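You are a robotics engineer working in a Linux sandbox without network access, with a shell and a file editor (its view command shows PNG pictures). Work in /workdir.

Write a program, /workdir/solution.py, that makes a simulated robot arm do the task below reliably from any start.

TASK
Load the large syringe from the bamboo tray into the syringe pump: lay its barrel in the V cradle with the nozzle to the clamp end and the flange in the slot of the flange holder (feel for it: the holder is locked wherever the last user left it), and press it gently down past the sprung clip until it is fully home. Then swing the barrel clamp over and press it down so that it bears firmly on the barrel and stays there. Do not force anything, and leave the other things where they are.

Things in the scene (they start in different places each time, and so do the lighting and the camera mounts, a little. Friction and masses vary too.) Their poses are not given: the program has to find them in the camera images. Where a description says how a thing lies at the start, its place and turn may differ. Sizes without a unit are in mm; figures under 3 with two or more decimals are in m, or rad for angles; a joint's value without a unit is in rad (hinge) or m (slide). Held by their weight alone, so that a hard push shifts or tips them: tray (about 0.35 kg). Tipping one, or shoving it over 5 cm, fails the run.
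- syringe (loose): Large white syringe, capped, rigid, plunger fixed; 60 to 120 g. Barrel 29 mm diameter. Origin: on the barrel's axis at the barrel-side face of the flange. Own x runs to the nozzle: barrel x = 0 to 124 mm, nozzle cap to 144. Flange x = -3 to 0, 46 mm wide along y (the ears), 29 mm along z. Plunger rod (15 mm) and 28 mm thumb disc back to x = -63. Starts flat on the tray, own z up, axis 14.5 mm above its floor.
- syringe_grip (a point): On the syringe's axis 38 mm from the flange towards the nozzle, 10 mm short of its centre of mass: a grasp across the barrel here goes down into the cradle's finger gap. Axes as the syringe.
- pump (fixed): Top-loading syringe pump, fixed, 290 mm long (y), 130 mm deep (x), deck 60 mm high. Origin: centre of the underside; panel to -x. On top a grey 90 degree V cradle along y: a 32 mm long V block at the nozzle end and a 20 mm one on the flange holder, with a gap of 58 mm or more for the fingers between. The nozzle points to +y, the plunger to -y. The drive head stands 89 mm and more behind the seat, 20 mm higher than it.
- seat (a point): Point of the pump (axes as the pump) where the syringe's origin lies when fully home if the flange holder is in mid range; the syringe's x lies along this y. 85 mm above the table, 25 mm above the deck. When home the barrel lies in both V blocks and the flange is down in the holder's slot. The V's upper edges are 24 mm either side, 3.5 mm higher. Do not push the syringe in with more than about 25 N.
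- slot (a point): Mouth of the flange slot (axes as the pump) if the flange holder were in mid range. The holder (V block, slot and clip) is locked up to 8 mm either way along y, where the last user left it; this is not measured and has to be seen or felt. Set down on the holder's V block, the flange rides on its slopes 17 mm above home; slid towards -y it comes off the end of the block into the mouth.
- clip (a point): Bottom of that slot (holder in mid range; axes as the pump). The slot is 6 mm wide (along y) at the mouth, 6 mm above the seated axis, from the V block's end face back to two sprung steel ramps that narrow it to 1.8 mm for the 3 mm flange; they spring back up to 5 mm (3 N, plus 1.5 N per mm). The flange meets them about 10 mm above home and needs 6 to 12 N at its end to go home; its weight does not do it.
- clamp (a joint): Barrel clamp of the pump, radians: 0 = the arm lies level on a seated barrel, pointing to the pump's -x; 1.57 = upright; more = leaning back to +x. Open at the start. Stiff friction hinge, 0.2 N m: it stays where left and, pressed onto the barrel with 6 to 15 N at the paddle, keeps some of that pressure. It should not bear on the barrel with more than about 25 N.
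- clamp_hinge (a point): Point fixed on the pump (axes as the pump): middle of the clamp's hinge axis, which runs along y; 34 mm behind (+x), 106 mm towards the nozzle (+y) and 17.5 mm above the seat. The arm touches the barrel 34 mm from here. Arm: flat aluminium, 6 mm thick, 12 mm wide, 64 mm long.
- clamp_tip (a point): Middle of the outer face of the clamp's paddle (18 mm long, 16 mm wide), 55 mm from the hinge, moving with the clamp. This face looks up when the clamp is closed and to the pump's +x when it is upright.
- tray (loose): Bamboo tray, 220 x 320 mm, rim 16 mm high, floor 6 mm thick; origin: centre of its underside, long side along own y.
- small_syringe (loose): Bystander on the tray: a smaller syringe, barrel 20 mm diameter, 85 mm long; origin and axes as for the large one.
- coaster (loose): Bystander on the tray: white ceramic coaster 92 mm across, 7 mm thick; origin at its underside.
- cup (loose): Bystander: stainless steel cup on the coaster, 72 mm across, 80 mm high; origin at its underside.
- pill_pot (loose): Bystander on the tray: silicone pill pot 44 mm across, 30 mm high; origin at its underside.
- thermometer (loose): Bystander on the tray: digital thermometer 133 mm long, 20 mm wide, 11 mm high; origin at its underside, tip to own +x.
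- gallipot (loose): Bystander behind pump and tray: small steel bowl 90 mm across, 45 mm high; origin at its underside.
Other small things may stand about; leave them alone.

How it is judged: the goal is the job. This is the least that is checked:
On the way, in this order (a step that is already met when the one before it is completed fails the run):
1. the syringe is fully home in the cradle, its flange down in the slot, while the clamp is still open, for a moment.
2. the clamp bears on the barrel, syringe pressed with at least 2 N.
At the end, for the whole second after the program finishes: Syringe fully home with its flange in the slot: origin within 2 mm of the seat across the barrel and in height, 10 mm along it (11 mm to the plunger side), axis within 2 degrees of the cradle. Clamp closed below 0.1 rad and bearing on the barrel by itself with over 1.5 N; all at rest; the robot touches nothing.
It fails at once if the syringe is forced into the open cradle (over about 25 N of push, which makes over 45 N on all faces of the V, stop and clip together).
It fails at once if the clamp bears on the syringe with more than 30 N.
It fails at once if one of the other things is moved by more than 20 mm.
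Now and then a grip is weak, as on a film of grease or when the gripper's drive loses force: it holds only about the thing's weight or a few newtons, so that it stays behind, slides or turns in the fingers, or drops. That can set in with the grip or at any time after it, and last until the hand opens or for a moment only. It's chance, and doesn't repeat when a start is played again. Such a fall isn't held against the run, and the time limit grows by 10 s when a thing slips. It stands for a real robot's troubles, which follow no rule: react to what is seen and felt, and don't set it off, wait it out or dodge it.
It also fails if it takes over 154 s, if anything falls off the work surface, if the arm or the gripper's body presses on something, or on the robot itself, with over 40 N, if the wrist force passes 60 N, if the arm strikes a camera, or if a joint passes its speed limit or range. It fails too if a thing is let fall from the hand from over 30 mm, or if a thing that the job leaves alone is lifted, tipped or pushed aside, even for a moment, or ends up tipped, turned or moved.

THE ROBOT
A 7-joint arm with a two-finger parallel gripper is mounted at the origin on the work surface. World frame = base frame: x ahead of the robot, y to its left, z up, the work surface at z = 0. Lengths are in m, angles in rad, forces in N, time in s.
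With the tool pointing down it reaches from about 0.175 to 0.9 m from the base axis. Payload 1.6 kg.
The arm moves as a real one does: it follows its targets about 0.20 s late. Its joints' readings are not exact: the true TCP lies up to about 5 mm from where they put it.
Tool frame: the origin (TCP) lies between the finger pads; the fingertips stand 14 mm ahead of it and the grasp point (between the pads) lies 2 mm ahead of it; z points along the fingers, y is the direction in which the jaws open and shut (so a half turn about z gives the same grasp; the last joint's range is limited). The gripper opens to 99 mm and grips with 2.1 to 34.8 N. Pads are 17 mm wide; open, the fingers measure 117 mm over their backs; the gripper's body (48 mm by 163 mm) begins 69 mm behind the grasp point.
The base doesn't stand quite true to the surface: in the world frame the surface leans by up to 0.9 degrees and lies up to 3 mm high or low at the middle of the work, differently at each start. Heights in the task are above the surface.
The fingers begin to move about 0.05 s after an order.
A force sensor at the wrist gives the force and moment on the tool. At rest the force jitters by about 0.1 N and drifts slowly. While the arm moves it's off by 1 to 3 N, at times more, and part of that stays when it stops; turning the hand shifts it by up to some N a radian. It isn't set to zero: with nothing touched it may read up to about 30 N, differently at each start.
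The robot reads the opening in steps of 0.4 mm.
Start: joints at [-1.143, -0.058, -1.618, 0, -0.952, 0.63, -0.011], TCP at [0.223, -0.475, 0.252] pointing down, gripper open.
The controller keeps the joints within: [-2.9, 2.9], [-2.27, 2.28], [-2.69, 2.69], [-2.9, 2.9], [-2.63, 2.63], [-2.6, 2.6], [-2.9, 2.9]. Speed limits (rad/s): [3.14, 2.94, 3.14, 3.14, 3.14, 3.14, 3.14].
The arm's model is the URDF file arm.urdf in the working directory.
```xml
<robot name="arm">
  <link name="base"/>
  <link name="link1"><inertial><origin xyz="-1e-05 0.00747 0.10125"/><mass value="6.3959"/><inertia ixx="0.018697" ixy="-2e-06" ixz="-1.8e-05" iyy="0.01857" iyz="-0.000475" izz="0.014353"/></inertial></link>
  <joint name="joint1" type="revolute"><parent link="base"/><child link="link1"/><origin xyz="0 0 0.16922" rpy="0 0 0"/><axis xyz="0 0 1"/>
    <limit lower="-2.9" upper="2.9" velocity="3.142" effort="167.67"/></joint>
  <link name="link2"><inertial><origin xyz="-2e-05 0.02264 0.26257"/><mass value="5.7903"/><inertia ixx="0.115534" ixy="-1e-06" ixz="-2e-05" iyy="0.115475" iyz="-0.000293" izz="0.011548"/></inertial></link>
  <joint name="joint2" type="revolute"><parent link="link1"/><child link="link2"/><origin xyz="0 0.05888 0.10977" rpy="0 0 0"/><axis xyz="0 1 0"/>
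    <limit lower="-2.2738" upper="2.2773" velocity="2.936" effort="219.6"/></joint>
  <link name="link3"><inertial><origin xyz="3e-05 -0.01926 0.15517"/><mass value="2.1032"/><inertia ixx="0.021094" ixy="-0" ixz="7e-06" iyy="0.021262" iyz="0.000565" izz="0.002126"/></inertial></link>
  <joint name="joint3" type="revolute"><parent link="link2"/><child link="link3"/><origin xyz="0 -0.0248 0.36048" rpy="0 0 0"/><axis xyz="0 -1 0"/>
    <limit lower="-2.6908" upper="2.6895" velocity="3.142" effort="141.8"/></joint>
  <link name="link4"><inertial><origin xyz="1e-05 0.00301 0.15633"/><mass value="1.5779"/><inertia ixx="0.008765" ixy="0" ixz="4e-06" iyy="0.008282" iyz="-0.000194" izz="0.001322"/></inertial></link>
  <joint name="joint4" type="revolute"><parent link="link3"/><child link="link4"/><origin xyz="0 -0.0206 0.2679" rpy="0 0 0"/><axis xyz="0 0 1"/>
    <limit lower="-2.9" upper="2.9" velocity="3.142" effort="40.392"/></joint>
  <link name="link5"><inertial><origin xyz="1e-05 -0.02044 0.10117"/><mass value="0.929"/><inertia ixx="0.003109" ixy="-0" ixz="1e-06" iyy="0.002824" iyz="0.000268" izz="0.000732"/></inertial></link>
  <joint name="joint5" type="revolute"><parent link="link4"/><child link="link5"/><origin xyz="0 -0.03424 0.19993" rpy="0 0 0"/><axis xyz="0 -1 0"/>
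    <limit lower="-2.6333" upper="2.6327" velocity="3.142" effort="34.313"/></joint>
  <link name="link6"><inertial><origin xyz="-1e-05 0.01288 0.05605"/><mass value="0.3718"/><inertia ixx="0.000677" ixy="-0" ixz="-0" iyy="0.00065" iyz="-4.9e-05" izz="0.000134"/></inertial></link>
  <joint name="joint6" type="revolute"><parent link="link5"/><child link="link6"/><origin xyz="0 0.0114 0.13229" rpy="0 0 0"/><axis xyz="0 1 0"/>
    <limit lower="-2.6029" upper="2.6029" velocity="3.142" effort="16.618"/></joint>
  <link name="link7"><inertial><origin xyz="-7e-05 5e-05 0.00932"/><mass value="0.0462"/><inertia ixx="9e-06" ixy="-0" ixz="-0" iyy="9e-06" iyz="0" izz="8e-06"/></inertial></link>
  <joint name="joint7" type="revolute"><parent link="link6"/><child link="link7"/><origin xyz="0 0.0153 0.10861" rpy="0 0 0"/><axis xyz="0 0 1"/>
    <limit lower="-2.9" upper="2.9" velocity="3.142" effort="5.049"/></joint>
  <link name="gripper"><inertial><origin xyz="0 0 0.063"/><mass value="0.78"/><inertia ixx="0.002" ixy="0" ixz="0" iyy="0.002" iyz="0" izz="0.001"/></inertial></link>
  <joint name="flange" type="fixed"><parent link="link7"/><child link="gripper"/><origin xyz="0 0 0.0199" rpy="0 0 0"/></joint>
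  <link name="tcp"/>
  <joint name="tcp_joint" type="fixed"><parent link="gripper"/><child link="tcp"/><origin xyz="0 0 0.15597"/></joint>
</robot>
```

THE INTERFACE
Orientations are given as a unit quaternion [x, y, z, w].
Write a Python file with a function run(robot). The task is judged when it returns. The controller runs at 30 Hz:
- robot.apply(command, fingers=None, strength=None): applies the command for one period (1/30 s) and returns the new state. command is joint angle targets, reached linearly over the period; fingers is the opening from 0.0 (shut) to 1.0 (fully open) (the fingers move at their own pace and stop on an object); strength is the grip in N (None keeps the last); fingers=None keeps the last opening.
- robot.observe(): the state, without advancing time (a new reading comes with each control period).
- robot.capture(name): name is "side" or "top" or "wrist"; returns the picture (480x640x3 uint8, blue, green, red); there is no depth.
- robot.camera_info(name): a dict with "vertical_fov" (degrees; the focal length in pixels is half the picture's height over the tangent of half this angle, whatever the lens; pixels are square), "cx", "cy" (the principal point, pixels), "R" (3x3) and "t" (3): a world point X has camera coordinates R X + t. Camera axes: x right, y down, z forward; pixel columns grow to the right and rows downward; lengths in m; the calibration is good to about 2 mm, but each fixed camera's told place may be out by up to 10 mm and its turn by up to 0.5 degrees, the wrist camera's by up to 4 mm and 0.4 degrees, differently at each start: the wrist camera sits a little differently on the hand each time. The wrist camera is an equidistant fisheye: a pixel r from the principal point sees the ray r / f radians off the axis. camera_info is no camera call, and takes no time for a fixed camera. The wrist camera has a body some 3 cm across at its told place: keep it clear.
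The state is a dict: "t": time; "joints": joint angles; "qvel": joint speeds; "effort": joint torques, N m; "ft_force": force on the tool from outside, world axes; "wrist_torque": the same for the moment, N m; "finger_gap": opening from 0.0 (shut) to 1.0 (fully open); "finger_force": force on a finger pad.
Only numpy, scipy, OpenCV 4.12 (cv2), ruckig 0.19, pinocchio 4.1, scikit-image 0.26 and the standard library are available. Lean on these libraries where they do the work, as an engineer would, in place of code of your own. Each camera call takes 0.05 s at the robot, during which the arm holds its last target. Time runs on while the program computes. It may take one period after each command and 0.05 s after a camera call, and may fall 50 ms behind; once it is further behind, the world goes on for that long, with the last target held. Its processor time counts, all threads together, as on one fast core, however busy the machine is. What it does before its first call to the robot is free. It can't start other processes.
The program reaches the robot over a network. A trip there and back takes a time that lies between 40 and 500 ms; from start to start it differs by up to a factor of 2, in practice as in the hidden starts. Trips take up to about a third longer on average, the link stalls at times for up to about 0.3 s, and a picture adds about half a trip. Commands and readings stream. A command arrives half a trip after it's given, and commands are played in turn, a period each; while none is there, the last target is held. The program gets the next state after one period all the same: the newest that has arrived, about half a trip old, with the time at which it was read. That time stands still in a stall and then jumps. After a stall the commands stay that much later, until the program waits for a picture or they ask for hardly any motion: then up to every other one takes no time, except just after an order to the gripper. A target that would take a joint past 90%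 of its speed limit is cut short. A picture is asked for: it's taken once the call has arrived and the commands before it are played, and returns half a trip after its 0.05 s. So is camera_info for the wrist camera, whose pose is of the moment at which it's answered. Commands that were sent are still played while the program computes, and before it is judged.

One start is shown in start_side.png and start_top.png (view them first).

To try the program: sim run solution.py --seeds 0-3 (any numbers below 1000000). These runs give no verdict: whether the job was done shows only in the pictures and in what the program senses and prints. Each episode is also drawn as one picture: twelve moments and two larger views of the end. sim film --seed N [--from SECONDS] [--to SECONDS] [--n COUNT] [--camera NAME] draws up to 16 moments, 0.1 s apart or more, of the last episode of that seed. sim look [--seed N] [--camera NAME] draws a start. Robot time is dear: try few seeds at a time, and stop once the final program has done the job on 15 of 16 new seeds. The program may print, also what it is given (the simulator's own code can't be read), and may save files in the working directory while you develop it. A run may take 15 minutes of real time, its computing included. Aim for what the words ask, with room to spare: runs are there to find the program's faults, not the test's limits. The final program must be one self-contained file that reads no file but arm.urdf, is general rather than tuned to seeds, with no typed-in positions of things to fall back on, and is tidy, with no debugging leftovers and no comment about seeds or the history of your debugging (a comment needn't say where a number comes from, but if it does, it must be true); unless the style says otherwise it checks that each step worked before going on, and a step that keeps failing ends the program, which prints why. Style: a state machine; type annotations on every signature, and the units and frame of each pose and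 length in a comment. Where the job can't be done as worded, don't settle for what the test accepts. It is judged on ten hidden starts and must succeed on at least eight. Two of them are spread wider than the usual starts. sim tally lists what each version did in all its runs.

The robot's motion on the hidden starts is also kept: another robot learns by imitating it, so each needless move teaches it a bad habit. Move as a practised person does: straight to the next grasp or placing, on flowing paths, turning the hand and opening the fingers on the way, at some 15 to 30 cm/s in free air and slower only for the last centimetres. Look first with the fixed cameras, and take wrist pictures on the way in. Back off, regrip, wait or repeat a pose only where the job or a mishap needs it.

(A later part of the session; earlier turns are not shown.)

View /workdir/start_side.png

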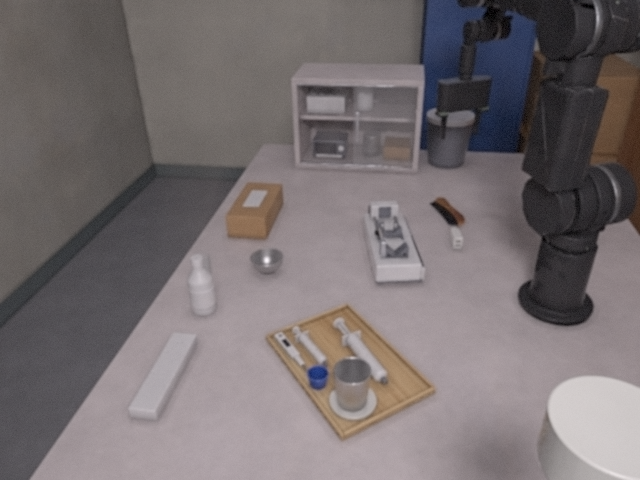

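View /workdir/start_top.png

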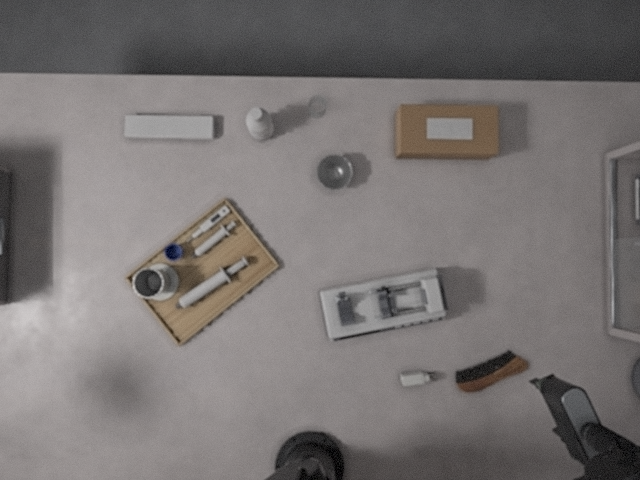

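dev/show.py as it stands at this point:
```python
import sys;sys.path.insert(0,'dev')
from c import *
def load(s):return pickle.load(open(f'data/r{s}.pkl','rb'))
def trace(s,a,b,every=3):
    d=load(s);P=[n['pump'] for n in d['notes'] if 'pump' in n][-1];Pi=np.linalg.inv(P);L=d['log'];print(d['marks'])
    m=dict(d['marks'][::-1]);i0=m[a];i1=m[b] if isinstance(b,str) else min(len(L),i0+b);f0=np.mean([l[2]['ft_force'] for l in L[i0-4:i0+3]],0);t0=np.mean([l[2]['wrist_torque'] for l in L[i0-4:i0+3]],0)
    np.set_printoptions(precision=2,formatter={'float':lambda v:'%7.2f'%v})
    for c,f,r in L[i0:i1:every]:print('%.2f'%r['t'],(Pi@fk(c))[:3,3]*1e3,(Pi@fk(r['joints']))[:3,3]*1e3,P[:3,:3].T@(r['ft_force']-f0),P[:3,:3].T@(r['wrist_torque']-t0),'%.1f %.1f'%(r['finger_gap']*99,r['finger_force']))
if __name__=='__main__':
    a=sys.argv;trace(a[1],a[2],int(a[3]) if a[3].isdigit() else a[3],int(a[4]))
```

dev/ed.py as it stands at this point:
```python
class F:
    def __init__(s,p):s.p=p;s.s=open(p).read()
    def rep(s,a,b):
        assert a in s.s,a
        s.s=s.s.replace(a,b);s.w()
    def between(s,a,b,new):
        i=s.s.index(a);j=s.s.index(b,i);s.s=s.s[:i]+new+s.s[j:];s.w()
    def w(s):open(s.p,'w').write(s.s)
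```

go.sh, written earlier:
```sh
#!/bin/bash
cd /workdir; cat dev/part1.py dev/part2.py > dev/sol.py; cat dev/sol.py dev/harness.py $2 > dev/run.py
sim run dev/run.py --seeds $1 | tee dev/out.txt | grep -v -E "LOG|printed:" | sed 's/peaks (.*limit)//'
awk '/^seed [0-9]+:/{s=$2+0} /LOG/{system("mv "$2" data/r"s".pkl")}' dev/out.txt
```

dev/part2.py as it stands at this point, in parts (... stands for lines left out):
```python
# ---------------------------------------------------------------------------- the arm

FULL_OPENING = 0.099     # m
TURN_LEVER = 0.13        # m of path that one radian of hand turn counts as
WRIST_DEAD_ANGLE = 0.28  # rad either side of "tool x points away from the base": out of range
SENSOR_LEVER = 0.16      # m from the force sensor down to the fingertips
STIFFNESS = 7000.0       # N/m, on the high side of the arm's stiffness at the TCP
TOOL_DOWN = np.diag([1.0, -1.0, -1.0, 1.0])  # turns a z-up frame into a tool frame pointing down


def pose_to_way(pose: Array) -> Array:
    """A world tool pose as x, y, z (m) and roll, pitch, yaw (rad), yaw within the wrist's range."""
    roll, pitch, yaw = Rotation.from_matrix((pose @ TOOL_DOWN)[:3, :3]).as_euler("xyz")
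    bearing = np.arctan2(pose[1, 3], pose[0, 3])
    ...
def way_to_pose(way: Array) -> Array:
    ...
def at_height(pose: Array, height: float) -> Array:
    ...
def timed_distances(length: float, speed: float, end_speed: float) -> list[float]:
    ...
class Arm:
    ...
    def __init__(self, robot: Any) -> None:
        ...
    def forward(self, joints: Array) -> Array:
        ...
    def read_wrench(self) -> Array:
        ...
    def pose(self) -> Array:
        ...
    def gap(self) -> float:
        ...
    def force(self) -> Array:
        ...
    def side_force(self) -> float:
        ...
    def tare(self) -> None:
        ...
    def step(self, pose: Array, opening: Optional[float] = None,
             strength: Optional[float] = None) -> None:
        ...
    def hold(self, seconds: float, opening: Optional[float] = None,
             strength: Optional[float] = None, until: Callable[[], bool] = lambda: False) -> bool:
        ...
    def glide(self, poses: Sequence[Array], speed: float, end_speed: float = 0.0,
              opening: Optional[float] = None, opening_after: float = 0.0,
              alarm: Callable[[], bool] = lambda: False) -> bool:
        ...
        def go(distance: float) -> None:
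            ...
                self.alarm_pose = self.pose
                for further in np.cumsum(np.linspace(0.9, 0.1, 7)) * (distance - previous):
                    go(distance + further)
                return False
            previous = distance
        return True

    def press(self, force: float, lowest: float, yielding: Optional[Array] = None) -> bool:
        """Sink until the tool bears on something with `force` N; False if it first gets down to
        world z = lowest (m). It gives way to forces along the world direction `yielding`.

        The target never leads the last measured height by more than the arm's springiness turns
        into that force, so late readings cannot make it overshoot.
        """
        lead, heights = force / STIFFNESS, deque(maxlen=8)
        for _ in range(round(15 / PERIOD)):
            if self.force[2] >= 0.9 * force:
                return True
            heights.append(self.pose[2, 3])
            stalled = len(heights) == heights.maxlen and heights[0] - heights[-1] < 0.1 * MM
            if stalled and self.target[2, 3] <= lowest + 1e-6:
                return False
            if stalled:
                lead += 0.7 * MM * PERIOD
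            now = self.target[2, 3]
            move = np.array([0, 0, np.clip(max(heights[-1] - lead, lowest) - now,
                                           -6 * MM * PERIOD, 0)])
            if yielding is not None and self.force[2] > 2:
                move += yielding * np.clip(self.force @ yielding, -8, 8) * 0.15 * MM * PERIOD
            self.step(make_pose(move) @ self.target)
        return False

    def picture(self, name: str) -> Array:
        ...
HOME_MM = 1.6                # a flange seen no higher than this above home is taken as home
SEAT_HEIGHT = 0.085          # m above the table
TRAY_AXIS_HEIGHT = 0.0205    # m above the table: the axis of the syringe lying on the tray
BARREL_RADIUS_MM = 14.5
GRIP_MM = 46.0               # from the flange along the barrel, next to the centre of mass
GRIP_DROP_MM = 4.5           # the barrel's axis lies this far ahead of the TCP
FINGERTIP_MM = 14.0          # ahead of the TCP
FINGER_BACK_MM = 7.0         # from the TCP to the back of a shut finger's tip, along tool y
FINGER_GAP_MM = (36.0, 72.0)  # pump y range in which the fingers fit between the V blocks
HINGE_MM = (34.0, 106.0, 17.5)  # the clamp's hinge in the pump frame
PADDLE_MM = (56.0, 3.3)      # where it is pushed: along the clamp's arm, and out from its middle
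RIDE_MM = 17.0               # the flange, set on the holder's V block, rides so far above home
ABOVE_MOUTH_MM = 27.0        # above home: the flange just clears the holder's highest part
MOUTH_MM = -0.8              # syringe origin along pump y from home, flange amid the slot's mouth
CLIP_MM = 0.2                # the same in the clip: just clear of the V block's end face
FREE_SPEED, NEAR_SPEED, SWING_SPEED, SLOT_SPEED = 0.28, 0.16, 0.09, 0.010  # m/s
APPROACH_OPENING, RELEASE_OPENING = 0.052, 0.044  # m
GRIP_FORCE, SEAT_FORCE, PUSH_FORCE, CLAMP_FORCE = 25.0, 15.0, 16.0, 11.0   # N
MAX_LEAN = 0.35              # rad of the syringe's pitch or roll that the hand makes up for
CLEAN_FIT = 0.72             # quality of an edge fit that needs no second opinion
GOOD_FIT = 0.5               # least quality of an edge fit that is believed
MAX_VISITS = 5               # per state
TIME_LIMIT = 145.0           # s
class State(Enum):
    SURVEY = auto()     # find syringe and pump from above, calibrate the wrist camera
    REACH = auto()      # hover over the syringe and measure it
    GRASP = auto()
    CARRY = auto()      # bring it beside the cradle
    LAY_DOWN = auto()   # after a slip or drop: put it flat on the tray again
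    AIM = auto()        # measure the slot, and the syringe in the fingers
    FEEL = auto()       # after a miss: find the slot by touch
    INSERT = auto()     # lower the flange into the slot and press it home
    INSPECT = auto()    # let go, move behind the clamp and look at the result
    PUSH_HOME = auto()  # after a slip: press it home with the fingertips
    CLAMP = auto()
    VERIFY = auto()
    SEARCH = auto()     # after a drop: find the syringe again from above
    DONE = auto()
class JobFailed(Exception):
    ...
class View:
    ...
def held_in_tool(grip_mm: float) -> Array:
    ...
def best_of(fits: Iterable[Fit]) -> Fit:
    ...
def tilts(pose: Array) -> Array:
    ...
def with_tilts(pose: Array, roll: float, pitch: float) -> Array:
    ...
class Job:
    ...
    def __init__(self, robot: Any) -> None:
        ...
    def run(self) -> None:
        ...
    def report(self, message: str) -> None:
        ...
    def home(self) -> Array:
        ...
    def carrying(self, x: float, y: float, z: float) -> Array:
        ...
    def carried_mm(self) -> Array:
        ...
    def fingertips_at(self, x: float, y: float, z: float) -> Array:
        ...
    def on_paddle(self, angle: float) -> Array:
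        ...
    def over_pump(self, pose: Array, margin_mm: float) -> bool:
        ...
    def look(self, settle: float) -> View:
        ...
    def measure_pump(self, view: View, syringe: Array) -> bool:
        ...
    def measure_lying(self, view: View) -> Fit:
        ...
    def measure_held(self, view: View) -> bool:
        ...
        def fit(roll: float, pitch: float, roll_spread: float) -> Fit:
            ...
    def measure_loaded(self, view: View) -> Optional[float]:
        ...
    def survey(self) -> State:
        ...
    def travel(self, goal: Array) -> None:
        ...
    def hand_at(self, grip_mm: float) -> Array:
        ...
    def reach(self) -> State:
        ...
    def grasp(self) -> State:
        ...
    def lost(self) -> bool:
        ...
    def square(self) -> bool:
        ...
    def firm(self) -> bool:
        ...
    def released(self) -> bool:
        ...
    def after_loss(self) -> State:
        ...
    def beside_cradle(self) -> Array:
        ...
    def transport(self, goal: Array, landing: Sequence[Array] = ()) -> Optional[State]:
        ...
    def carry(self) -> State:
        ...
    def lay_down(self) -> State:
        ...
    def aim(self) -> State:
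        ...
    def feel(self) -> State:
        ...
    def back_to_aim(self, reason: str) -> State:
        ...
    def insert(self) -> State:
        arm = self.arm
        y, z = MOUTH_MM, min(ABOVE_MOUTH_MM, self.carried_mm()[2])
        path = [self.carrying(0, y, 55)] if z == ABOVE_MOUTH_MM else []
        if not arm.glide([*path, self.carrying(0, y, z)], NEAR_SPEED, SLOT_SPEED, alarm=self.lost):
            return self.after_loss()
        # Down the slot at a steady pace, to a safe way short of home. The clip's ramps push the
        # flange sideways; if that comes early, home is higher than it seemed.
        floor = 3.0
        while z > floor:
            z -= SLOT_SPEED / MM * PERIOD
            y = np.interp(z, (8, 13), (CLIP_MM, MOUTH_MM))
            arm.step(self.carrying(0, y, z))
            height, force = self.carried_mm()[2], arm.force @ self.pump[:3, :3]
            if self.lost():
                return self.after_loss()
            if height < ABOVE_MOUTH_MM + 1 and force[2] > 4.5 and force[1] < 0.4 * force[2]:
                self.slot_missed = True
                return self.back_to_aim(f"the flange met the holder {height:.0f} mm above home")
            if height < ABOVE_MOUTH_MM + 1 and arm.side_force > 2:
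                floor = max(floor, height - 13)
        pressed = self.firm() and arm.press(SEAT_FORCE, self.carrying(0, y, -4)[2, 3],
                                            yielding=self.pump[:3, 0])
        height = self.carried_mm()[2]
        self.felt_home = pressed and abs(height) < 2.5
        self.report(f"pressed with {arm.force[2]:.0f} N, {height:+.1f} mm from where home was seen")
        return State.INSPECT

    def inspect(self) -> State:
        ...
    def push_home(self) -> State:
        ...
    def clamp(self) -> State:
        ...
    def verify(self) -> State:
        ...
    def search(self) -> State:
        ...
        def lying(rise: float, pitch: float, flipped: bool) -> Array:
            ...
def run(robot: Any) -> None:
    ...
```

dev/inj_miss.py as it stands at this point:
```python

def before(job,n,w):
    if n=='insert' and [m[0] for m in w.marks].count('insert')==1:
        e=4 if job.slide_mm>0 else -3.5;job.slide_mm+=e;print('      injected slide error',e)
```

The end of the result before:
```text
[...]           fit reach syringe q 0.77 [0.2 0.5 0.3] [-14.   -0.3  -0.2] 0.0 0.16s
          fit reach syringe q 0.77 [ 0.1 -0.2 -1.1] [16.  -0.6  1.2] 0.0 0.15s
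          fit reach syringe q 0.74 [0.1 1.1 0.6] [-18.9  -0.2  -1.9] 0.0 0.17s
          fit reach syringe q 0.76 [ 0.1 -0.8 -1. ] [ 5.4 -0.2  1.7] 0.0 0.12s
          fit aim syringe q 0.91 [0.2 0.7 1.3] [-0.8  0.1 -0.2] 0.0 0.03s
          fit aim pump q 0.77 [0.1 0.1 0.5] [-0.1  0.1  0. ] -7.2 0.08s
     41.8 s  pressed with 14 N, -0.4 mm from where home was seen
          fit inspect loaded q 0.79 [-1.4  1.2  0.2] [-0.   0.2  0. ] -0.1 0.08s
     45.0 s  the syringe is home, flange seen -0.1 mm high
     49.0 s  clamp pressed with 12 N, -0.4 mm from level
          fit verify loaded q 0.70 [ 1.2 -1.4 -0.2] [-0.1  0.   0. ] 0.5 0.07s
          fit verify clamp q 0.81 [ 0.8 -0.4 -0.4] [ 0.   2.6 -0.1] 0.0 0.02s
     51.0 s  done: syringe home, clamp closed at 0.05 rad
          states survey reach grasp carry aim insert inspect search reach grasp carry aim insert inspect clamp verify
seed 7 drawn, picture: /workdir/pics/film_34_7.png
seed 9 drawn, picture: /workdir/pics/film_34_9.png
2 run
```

```bash
cd /workdir; python dev/show.py 7 insert inspect 6 | cut -c1-135 | tail -n +8; python - <<'E'
import sys;sys.path.insert(0,'dev')
from show import *
d=load(9);P=[n['pump'] for n in d['notes'] if 'pump' in n][0];L=d['log'];m=dict(d['marks'][::-1]);f0=L[m['insert']][2]['ft_force'];t0=L[m['insert']][2]['wrist_torque']
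np.set_printoptions(precision=2)
for c,f,r in L[m['insert']+40:m['inspect']+25:4]:print(r['t'],(np.linalg.inv(P)@fk(c))[2,3].round(4),(np.linalg.inv(P)@fk(r['joints']))[:3,3]*1e3,(r['ft_force']-f0)@P[:3,:3],(r['wrist_torque']-t0)@P[:3,:3],r['finger_force'])
E
```

```text
14.42 [   2.83   56.01   27.31] [ -15.81   56.42   57.57] [   0.50   -0.72   -0.63] [  -0.06   -0.03    0.01] 28.3 25.0
14.62 [   2.83   56.00   25.31] [  -1.36   55.92   37.76] [  -0.08   -0.73   -1.65] [  -0.06   -0.04    0.00] 28.3 25.0
14.82 [   2.83   56.00   23.31] [   2.17   55.90   31.55] [   0.35   -0.79   -0.02] [  -0.06   -0.02   -0.00] 28.3 25.0
15.02 [   2.84   55.99   21.31] [   3.31   55.79   30.09] [   0.32   -1.41   -0.15] [  -0.06   -0.01    0.00] 28.3 25.0
15.20 [   2.84   55.99   19.31] [   2.92   55.95   27.05] [   0.72   -1.00   -0.26] [  -0.06   -0.01   -0.01] 28.3 25.0
15.41 [   2.84   55.98   17.31] [   2.87   55.98   24.59] [  -0.08   -1.12   -0.15] [  -0.06   -0.02    0.00] 28.3 25.0
15.62 [   2.84   56.11   15.31] [   2.83   55.99   22.46] [  -0.36   -1.39   -0.56] [  -0.06   -0.00   -0.01] 28.3 25.0
15.82 [   2.84   56.51   13.31] [   2.81   55.99   20.83] [  -0.19   -0.98    0.24] [  -0.08    0.05   -0.02] 28.3 25.0
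16.01 [   2.85   56.90   11.30] [   2.59   56.02   19.10] [  -1.93   -0.56    2.50] [  -0.11    0.22   -0.08] 28.3 25.0
16.22 [   2.85   56.97    9.30] [   2.51   56.07   17.15] [  -2.61   -0.44    4.01] [  -0.12    0.41   -0.10] 28.3 25.0
16.42 [   2.85   56.96    7.30] [   4.84   54.91   15.05] [   1.74   -6.76    0.49] [  -1.14   -0.33   -0.03] 28.3 25.0
16.62 [   2.85   56.96    5.64] [   4.19   54.88   13.22] [   0.64   -6.89    1.32] [  -1.20   -0.09    0.01] 28.3 25.0
16.82 [   2.86   56.96    5.64] [   4.09   55.02   11.48] [   0.66   -5.49    3.46] [  -1.09   -0.06    0.00] 28.3 25.0
17.02 [   2.85   56.96    5.64] [   3.99   55.02   10.10] [  -1.16   -7.92    7.84] [  -1.38    0.23    0.06] 28.3 25.0
17.20 [   2.80   56.96    5.64] [   3.88   54.78    8.73] [  -1.35   -8.89    6.55] [  -1.48    0.32    0.10] 28.3 25.0
17.42 [   2.75   56.95    4.93] [   3.66   54.56    7.08] [  -2.08   -9.97    7.96] [  -1.56    0.36    0.17] 28.3 25.0
17.62 [   2.68   56.95    4.89] [   3.66   54.56    7.07] [  -2.13   -9.61    7.82] [  -1.55    0.38    0.18] 28.3 25.0
17.82 [   2.61   56.94    4.74] [   3.66   54.56    7.06] [  -2.24   -9.85    8.30] [  -1.55    0.39    0.17] 28.3 25.0
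18.02 [   2.54   56.94    4.52] [   3.63   54.54    6.91] [  -2.52   -9.67    9.46] [  -1.54    0.43    0.18] 28.3 25.0
18.22 [   2.47   56.94    4.31] [   3.58   54.52    6.71] [  -2.51  -10.05    9.46] [  -1.54    0.47    0.20] 28.3 25.0
18.42 [   2.38   56.94    4.19] [   3.55   54.51    6.60] [  -2.69  -10.06    9.67] [  -1.57    0.45    0.19] 28.3 25.0
18.62 [   2.30   56.93    4.06] [   3.51   54.50    6.46] [  -2.51  -10.07    9.88] [  -1.57    0.48    0.21] 28.3 25.0
18.81 [   2.21   56.93    3.90] [   3.47   54.49    6.32] [  -2.64  -10.12   10.15] [  -1.57    0.50    0.21] 28.3 25.0
19.02 [   2.13   56.93    3.75] [   3.42   54.47    6.16] [  -2.70  -10.13   10.20] [  -1.58    0.48    0.22] 28.3 25.0
19.22 [   2.04   56.93    3.61] [   3.37   54.46    6.03] [  -2.35  -10.57   10.39] [  -1.61    0.48    0.20] 28.3 25.0
19.41 [   1.96   56.93    3.48] [   3.32   54.45    5.89] [  -2.78  -10.92   10.47] [  -1.61    0.48    0.20] 28.3 25.0
19.61 [   1.87   56.92    3.34] [   3.27   54.44    5.76] [  -2.76  -10.39   10.60] [  -1.61    0.50    0.22] 28.3 25.0
19.82 [   1.78   56.92    3.19] [   3.20   54.43    5.60] [  -2.66  -10.61   11.03] [  -1.64    0.50    0.22] 28.3 25.0
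20.02 [   1.69   56.92    3.06] [   3.14   54.42    5.47] [  -2.83  -10.82   10.60] [  -1.66    0.50    0.21] 28.3 25.0
20.22 [   1.61   56.92    2.91] [   3.07   54.41    5.32] [  -2.80  -10.64   11.04] [  -1.65    0.51    0.23] 28.3 25.0
20.41 [   1.52   56.92    2.76] [   3.00   54.40    5.18] [  -2.91  -11.02   10.92] [  -1.68    0.51    0.22] 28.3 25.0
20.62 [   1.42   56.91    2.61] [   2.92   54.39    5.03] [  -2.85  -11.32   11.30] [  -1.70    0.51    0.22] 28.3 25.0
20.82 [   1.33   56.91    2.45] [   2.84   54.38    4.87] [  -3.01  -11.07   12.00] [  -1.71    0.52    0.24] 28.3 25.0
21.02 [   1.24   56.91    2.30] [   2.74   54.37    4.71] [  -2.89  -10.95   11.22] [  -1.71    0.52    0.23] 28.3 25.0
21.22 [   1.14   56.91    2.15] [   2.64   54.36    4.55] [  -3.04  -11.25   11.25] [  -1.70    0.53    0.22] 28.3 25.0
21.42 [   1.05   56.91    2.00] [   2.56   54.35    4.41] [  -2.94  -11.14   12.33] [  -1.68    0.55    0.24] 28.3 25.0
21.62 [   0.95   56.90    1.86] [   2.47   54.34    4.27] [  -3.25  -11.46   12.43] [  -1.68    0.55    0.24] 28.3 25.0
21.81 [   0.85   56.90    1.76] [   2.40   54.33    4.17] [  -3.29  -11.38   12.79] [  -1.68    0.55    0.24] 28.3 25.0
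22.02 [   0.75   56.90    1.66] [   2.34   54.33    4.08] [  -3.33  -10.96   12.85] [  -1.66    0.57    0.23] 28.3 25.0
22.21 [   0.65   56.90    1.48] [   2.29   54.32    4.00] [  -3.19  -11.15   13.23] [  -1.65    0.57    0.25] 28.3 25.0
22.42 [   0.55   56.90    1.32] [   2.26   54.32    3.97] [  -2.97  -10.72   13.60] [  -1.63    0.55    0.24] 28.3 25.0
22.62 [   0.45   56.89    1.14] [   2.22   54.32    3.92] [  -3.13  -10.94   13.83] [  -1.62    0.53    0.25] 28.3 25.0
13.0167 0.0267 [-3.21 36.16 37.63] [ 0.78  0.07 -0.4 ] [ 0.01 -0.   -0.01] 10.448205918073654
13.1417 0.0253 [-0.72 35.1  32.92] [-0.55 -0.17 -0.01] [-0. -0. -0.] 10.448088347911835
13.2833 0.024 [ 0.43 34.36 31.69] [ 0.41 -0.32  0.66] [0.   0.01 0.  ] 10.448168814182281
13.4167 0.0227 [ 0.64 34.28 30.12] [-0.05 -0.19  0.16] [ 0.01  0.01 -0.  ] 10.448078960180283
13.55 0.0213 [ 0.54 34.44 28.13] [0.25 0.28 0.25] [ 0.01  0.01 -0.  ] 10.448035597801208
13.675 0.02 [ 0.49 34.53 26.53] [ 0.2  -0.26 -0.11] [ 0. -0.  0.] 10.448154509067535
13.8167 0.0187 [ 0.49 34.56 24.99] [ 0.13  0.17 -0.07] [ 0.02  0.   -0.  ] 10.447966307401657
13.9417 0.0173 [ 0.5  34.57 23.71] [ 0.31 -0.17  0.07] [ 0.02  0.   -0.01] 10.448272973299026
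14.0833 0.016 [ 0.5  34.58 22.27] [-0.01  0.32  0.65] [ 0.01  0.01 -0.01] 10.448163896799088
14.2083 0.0147 [ 0.5 34.6 21. ] [ 0.02 -0.39  0.27] [-0.    0.01  0.01] 10.448222905397415
14.35 0.0133 [ 0.46 34.64 19.57] [0.55 0.1  0.03] [ 0.04  0.   -0.  ] 10.448289066553116
14.4833 0.012 [ 0.6  34.52 18.48] [-0.14 -0.04  1.93] [0.   0.09 0.01] 10.448366850614548
14.6167 0.0107 [ 0.61 34.52 17.13] [ 0.14 -0.39  1.73] [0.01 0.05 0.  ] 10.448272079229355
14.7417 0.0093 [ 0.6  34.61 15.78] [ 0.25 -0.5   1.68] [-0.01  0.01 -0.01] 10.448224693536758
14.8833 0.008 [ 0.61 34.91 14.33] [ 0.34 -0.47  2.13] [-0.02 -0.01 -0.01] 10.448290854692459
15.0167 0.0067 [ 0.6  35.21 12.98] [1.06 0.24 2.15] [-0.02 -0.03 -0.01] 10.448205024003983
15.15 0.0063 [ 0.6  35.43 11.64] [ 1.05 -0.18  2.28] [-0.   -0.07 -0.  ] 10.448217988014221
15.2833 0.0063 [ 0.65 35.4  11.12] [-0.81  0.62 11.66] [ 0.17  0.25 -0.  ] 25.000193417072296
15.4167 0.0063 [ 0.71 35.35 10.96] [-2.76  2.02 18.61] [0.41 0.53 0.01] 24.999289512634277
15.55 0.0063 [ 0.9  35.19 10.49] [ 0.55 -0.15  0.93] [-0.02 -0.04 -0.01] 0.0
15.6833 0.0065 [ 0.18 35.87  6.43] [-0.09  0.46  0.81] [0.02 0.02 0.01] 0.0
15.8083 0.0102 [-0.09 36.11  5.57] [-0.04 -0.43  0.79] [0.01 0.01 0.  ] 0.0
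```

```bash
cd /workdir; python - <<'E'
import sys,re;sys.path.insert(0,'dev')
from ed import F
f=F('dev/part2.py')
f.between("    def press(self","        The target never",'''    def press(self, force: float, lowest: float, cradle: Optional[Array] = None) -> bool:
        """Sink until the tool bears on something with `force` N; False if it first gets down to
        world z = lowest (m). Given the cradle's axes, it gives way across the V and, so as not
        to jam the flange on the V block, towards -y.

''')
f.between("            if yielding is not None","            self.step(make_pose(move)",'''            if cradle is not None and self.force[2] > 2:
                push = np.clip(self.force @ cradle, (-8, -8, 0), (8, 0, 0))
                move += cradle @ push * GIVE * PERIOD
''')
f.rep("TOOL_DOWN = np.diag","GIVE = 0.15e-3           # m/s per N at which it gives way sideways while pressing\nTOOL_DOWN = np.diag")
f.rep("yielding=self.pump[:3, 0]","cradle=self.pump[:3, :3]")
f.between("        floor = 3.0\n","        pressed = self.firm()",'''        floor, tared = 3.0, False
        while z > floor:
            z -= SLOT_SPEED / MM * PERIOD
            y = np.interp(z, (8, 13), (CLIP_MM, MOUTH_MM))
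            arm.step(self.carrying(0, y, z))
            height, (_, along, up) = self.carried_mm()[2], arm.force @ self.pump[:3, :3]
            if self.lost():
                return self.after_loss()
            if height > ABOVE_MOUTH_MM - 2:
                arm.tare()
            elif height > RIDE_MM - 5 and up > 3.5 and abs(along) < 0.4 * up:
                self.slot_missed = True
                return self.back_to_aim(f"the flange met the holder {height:.0f} mm above home")
            elif up > 9:
                break
            elif arm.side_force > 2:
                floor = max(floor, height - 13)
            if not self.firm():
                floor = max(floor, 6.0)
'''.replace("floor, tared = 3.0, False","floor = 3.0"))
E
sed -i 's/e=4 if job.slide_mm>0 else -3.5/e=7 if job.slide_mm>4.2 else -4.5/' dev/inj_miss.py; dev/go.sh 7,8 dev/inj_miss.py;  python dev/show.py 8 insert 90 3 | cut -c1-135 | tail -n +12; python dev/show.py 8 feel 330 6 | cut -c1-135 | tail -n +8
```

```text
seed 7: ran (44.95 s, 0.59 s of it while the program computed)
  : {'wrist_N': 17.34, 'joint_speed': 0.26}
          fit survey open_fingers q 0.98 [-0.4  1.1  1.7] [-0.  -0.  -0.1] 0.0 0.04s
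          fit reach syringe q 0.85 [ 0.9 -2.1  1.7] [-0.  -0.6  0.4] 0.0 0.08s
          fit aim syringe q 0.92 [-0.7  0.5  1.5] [-0.4  0.   0.1] 0.0 0.04s
          fit aim pump q 0.90 [ 1.   3.2 -2.1] [ 0.8 -0.2 -0.4] 4.0 0.15s
          injected slide error -4.5
     15.8 s  the flange met the holder 18 mm above home
          fit aim syringe q 0.95 [ 0.3 -0.2  6. ] [-0.5  6.8  0.2] 0.0 0.03s
          fit aim pump q 0.90 [-1.   1.1  0.8] [ 0.2 -0.1  0.1] 4.2 0.09s
     29.5 s  felt the slot +4.4 mm from mid range
     33.6 s  pressed with 14 N, -0.6 mm from where home was seen
          fit inspect loaded q 0.80 [-1.6  0.2 -1.4] [-0.   0.1 -0. ] 0.1 0.07s
     37.0 s  the syringe is home, flange seen +0.1 mm high
     41.1 s  clamp pressed with 12 N, +0.3 mm from level
          fit verify loaded q 0.74 [ 1.4 -0.6  0.4] [-0. -0. -0.] 0.2 0.07s
          fit verify clamp q 0.88 [ 0.2  0.1 -0.1] [-0.   0.5 -0.1] 0.0 0.02s
     43.3 s  done: syringe home, clamp closed at 0.01 rad
          states survey reach grasp carry aim insert aim feel insert inspect clamp verify
seed 8: ran (43.86 s, 0.5 s of it while the program computed)
  : {'wrist_N': 20.12, 'joint_speed': 0.32}
          fit survey open_fingers q 0.82 [0.6 1.4 1.9] [0.1 0.  0.2] 0.0 0.03s
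          fit reach syringe q 0.87 [ 7.6  1.  -0.6] [-0.   0.3 -1. ] 0.0 0.07s
          fit aim syringe q 0.86 [-0.5  0.6  0.9] [0.3 0.2 0.1] 0.0 0.04s
          fit aim pump q 0.90 [-5.2  0.6 -0.4] [-0.1  0.3  0.7] 4.6 0.15s
          injected slide error 7
     14.4 s  the flange met the holder 16 mm above home
          fit aim syringe q 0.87 [0.1 0.1 5.4] [ 0.   5.9 -0.2] 0.0 0.04s
          fit aim pump q 0.93 [ 0.4 -0.4  1.6] [ 0.   0.1 -0. ] 4.5 0.09s
     28.2 s  felt the slot +5.2 mm from mid range
     32.3 s  pressed with 14 N, -0.7 mm from where home was seen
          fit inspect loaded q 0.79 [-1.6  0.3 -0.9] [-0.  0. -0.] -0.2 0.06s
     35.7 s  the syringe is home, flange seen -0.2 mm high
     40.1 s  clamp pressed with 11 N, -0.0 mm from level
          fit verify loaded q 0.73 [ 1.2 -0.7  0.3] [ 0.  -0.1 -0. ] -0.2 0.07s
          fit verify clamp q 0.87 [ 0.1  0.2 -0.1] [-0.   0.3 -0. ] 0.0 0.02s
     42.2 s  done: syringe home, clamp closed at 0.00 rad
          states survey reach grasp carry aim insert aim feel insert inspect clamp verify
seed 7 drawn, picture: /workdir/pics/film_36_7.png
seed 8 drawn, picture: /workdir/pics/film_36_8.png
2 run
12.62 [   1.73   57.36   29.02] [ -35.39   59.85   69.88] [  -0.61   -0.41    0.23] [  -0.02    0.02    0.00] 28.3 25.0
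12.72 [   1.73   57.36   28.02] [ -23.54   59.11   63.35] [   0.08   -1.41   -0.11] [  -0.03    0.00   -0.00] 28.3 25.0
12.82 [   1.73   57.36   27.02] [ -12.47   58.23   54.17] [   0.64   -0.80    0.58] [  -0.04   -0.02    0.00] 28.3 25.0
12.93 [   1.74   57.36   26.02] [  -4.65   57.54   43.80] [   1.92   -0.83   -1.57] [  -0.03   -0.04   -0.00] 28.3 25.0
13.03 [   1.74   57.36   25.02] [  -1.35   57.07   35.72] [   0.81   -2.29   -1.39] [  -0.02   -0.01    0.00] 28.3 25.0
13.12 [   1.74   57.36   24.02] [   0.58   57.31   32.50] [   0.78   -0.97   -0.89] [  -0.02   -0.00    0.01] 28.3 25.0
13.22 [   1.74   57.36   23.02] [   1.53   57.58   31.53] [   0.09   -0.89   -0.56] [  -0.02   -0.01   -0.00] 28.3 25.0
13.32 [   1.75   57.36   22.02] [   1.90   57.68   30.73] [   0.26   -0.25   -0.39] [  -0.03    0.00   -0.00] 28.3 25.0
13.43 [   1.75   57.36   21.02] [   1.93   57.62   29.25] [  -0.28   -0.68   -0.09] [  -0.04    0.00    0.00] 28.3 25.0
13.53 [   1.75   57.36   20.02] [   1.83   57.51   27.73] [   0.61   -1.90   -0.29] [  -0.03   -0.00   -0.00] 28.3 25.0
13.61 [   1.75   57.36   19.02] [   1.77   57.45   26.59] [   0.44   -0.82   -0.20] [  -0.03    0.00    0.01] 28.3 25.0
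13.72 [   1.76   57.36   18.02] [   1.76   57.40   25.33] [  -0.10   -0.59   -0.49] [  -0.03    0.01    0.00] 28.3 25.0
13.82 [   1.76   57.36   17.02] [   1.76   57.38   24.18] [   0.25   -0.48    0.02] [  -0.02   -0.01    0.00] 28.3 25.0
13.92 [   1.76   57.36   16.02] [   1.76   57.37   23.24] [   0.54   -0.36   -0.12] [  -0.03    0.01    0.00] 28.3 25.0
14.03 [   1.76   57.56   15.02] [   1.76   57.36   22.13] [   0.31   -0.33    0.34] [  -0.02    0.00   -0.00] 28.3 25.0
14.12 [   1.77   57.76   14.02] [   1.75   57.36   21.12] [  -0.13   -0.60   -0.00] [  -0.02   -0.00    0.00] 28.3 25.0
14.22 [   1.77   57.96   13.02] [   1.85   57.40   20.20] [   0.20   -0.90    0.91] [  -0.03    0.01    0.00] 28.3 25.0
14.32 [   1.77   58.15   12.02] [   1.92   57.50   19.44] [  -0.05   -0.13    2.42] [  -0.04    0.08   -0.01] 28.3 25.0
14.43 [   1.77   58.35   11.02] [   1.99   57.60   18.64] [  -0.46   -0.25    3.68] [  -0.02    0.14   -0.02] 28.3 25.0
14.53 [   1.77   58.35   11.51] [   2.05   57.69   17.78] [  -0.77    1.06    5.07] [   0.03    0.21   -0.03] 28.3 25.0
17.94 [   2.13   56.53   25.01] [ -15.88   57.57   55.30] [  -0.71   -0.59    0.73] [  -0.07   -0.01    0.00] 28.3 25.0
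18.14 [   2.13   56.53   25.01] [  -1.47   56.05   34.45] [  -0.88    0.29   -0.95] [  -0.07   -0.02   -0.00] 28.3 25.0
18.33 [   2.13   56.53   25.01] [   1.19   56.56   26.46] [  -0.81    0.79   -0.55] [  -0.07   -0.01    0.01] 28.3 25.0
18.54 [   2.13   56.53   25.01] [   2.32   56.97   26.33] [  -0.60    0.52   -0.22] [  -0.07    0.01   -0.00] 28.3 25.0
18.74 [   2.13   56.53   25.01] [   2.20   56.71   25.51] [  -0.98    0.51   -0.43] [  -0.07    0.00   -0.00] 28.3 25.0
18.94 [   2.13   56.53   24.65] [   2.15   56.58   25.12] [  -0.89    0.62   -0.19] [  -0.07    0.00    0.00] 28.3 25.0
19.14 [   2.13   56.53   24.56] [   2.14   56.54   25.05] [  -0.83    0.48   -0.22] [  -0.06    0.01    0.00] 28.3 25.0
19.34 [   2.13   56.53   24.39] [   2.13   56.53   25.02] [  -0.85    0.50   -0.20] [  -0.08    0.00    0.01] 28.3 25.0
19.54 [   2.13   56.53   24.14] [   2.15   56.53   24.84] [  -0.58    0.49   -0.15] [  -0.06    0.01    0.01] 28.3 25.0
19.74 [   2.14   56.53   23.85] [   2.12   56.51   24.58] [  -0.99    0.77   -0.19] [  -0.07    0.01    0.01] 28.3 25.0
19.93 [   2.14   56.53   23.74] [   2.14   56.52   24.48] [  -0.83    0.81   -0.25] [  -0.07    0.00   -0.01] 28.3 25.0
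20.13 [   2.14   56.53   23.59] [   2.13   56.55   24.30] [  -0.79    0.54   -0.27] [  -0.06   -0.00    0.00] 28.3 25.0
20.33 [   2.14   56.53   23.29] [   2.13   56.55   24.01] [  -0.76    0.15   -0.11] [  -0.08    0.01   -0.01] 28.3 25.0
20.53 [   2.14   56.53   23.05] [   2.13   56.54   23.80] [  -1.00    0.60   -0.38] [  -0.06   -0.00   -0.00] 28.3 25.0
20.73 [   2.14   56.53   22.95] [   2.14   56.54   23.69] [  -0.73    0.69   -0.34] [  -0.06    0.00    0.01] 28.3 25.0
20.94 [   2.15   56.54   22.75] [   2.15   56.53   23.45] [  -0.62    0.67   -0.16] [  -0.08   -0.00    0.00] 28.3 25.0
21.13 [   2.15   56.54   22.45] [   2.14   56.53   23.17] [  -0.97    0.51   -0.30] [  -0.07   -0.00   -0.01] 28.3 25.0
21.34 [   2.15   56.54   22.27] [   2.15   56.52   23.01] [  -1.09    0.67   -0.07] [  -0.07    0.01   -0.00] 28.3 25.0
21.54 [   2.15   56.54   22.15] [   2.16   56.52   22.88] [  -0.89    0.52   -0.15] [  -0.06    0.01    0.00] 28.3 25.0
21.74 [   2.15   56.54   21.90] [   2.16   56.51   22.61] [  -0.76    0.55   -0.37] [  -0.08   -0.00    0.01] 28.3 25.0
21.94 [   2.16   56.54   21.63] [   2.13   56.54   22.35] [  -1.08    0.35   -0.02] [  -0.07   -0.00   -0.01] 28.3 25.0
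22.14 [   2.16   56.54   21.49] [   2.15   56.55   22.23] [  -1.00    0.39   -0.33] [  -0.07    0.01    0.00] 28.3 25.0
22.34 [   2.16   56.54   21.34] [   2.16   56.54   22.06] [  -0.86    0.30   -0.54] [  -0.07    0.00   -0.00] 28.3 25.0
22.54 [   2.16   56.54   21.08] [   2.15   56.53   21.77] [  -0.90    0.54   -0.61] [  -0.07    0.01   -0.00] 28.3 25.0
22.74 [   2.16   56.54   20.82] [   2.15   56.52   21.56] [  -1.05    0.24   -0.08] [  -0.07    0.00    0.01] 28.3 25.0
22.94 [   2.16   56.54   20.70] [   2.17   56.53   21.44] [  -0.67    0.57   -0.10] [  -0.07    0.01   -0.00] 28.3 25.0
23.14 [   2.17   56.54   20.52] [   2.17   56.52   21.22] [  -0.83    0.47    0.01] [  -0.07    0.00    0.00] 28.3 25.0
23.33 [   2.17   56.54   20.22] [   2.17   56.51   20.95] [  -1.27    0.36   -0.28] [  -0.06    0.01    0.01] 28.3 25.0
23.54 [   2.17   56.54   20.03] [   2.17   56.51   20.77] [  -0.95    0.32   -0.16] [  -0.07    0.01   -0.01] 28.3 25.0
23.74 [   2.17   56.54   19.91] [   2.17   56.54   20.64] [  -0.87    0.56   -0.02] [  -0.07    0.01   -0.00] 28.3 25.0
23.94 [   2.17   56.54   19.69] [   2.16   56.54   20.41] [  -1.15    0.42    0.12] [  -0.08    0.04   -0.01] 28.3 25.0
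24.13 [   2.17   56.54   19.44] [   2.15   56.53   20.17] [  -1.23    0.34    0.17] [  -0.07    0.04   -0.01] 28.3 25.0
24.34 [   2.18   56.54   19.29] [   2.16   56.55   20.03] [  -1.27    0.39    0.64] [  -0.08    0.06   -0.01] 28.3 25.0
24.54 [   2.18   56.54   19.15] [   2.16   56.55   19.86] [  -1.58    0.52    0.66] [  -0.07    0.07   -0.02] 28.3 25.0
24.74 [   2.18   56.54   18.92] [   2.15   56.55   19.62] [  -1.48    0.63    0.72] [  -0.06    0.09   -0.01] 28.3 25.0
24.94 [   2.18   56.54   18.71] [   2.16   56.57   19.44] [  -1.72    0.61    1.44] [  -0.06    0.11   -0.01] 28.3 25.0
25.14 [   2.18   56.54   18.57] [   2.17   56.57   19.30] [  -1.60    0.80    1.29] [  -0.04    0.13   -0.03] 28.3 25.0
25.34 [   2.18   56.54   18.38] [   2.18   56.57   19.11] [  -1.66    1.03    1.83] [  -0.02    0.17   -0.01] 28.3 25.0
25.54 [   2.18   56.54   18.18] [   2.19   56.59   18.90] [  -1.87    1.01    1.99] [  -0.01    0.17   -0.03] 28.3 25.0
25.74 [   2.19   56.54   18.00] [   2.19   56.59   18.73] [  -2.18    1.27    2.59] [   0.01    0.18   -0.02] 28.3 25.0
25.93 [   2.19   56.54   17.85] [   2.20   56.59   18.58] [  -2.45    1.31    2.92] [   0.02    0.21   -0.02] 28.3 25.0
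26.14 [   2.19   56.24   17.78] [   2.21   56.59   18.38] [  -2.24    1.54    3.28] [   0.05    0.23   -0.03] 28.3 25.0
26.34 [   2.19   55.64   17.78] [   2.21   56.60   18.19] [  -2.33    1.95    3.48] [   0.05    0.24   -0.02] 28.3 25.0
26.54 [   2.19   55.04   17.78] [   2.21   56.61   18.02] [  -2.44    2.00    4.04] [   0.07    0.26   -0.03] 28.3 25.0
26.74 [   2.19   54.44   17.78] [   2.21   56.61   17.88] [  -2.47    2.01    4.15] [   0.09    0.26   -0.03] 28.3 25.0
26.94 [   2.19   53.84   17.78] [   2.15   56.43   17.69] [  -2.52    2.65    4.47] [   0.22    0.26   -0.02] 28.3 25.0
27.14 [   2.19   53.24   17.78] [   2.17   55.72   17.59] [  -2.42    2.64    4.39] [   0.27    0.32   -0.03] 28.3 25.0
27.34 [   2.19   52.64   17.78] [   2.24   54.98   17.71] [  -2.77    2.96    4.29] [   0.24    0.36   -0.03] 28.3 25.0
27.54 [   2.19   52.04   17.78] [   2.23   54.31   17.77] [  -2.64    2.81    4.30] [   0.24    0.32   -0.03] 28.3 25.0
```

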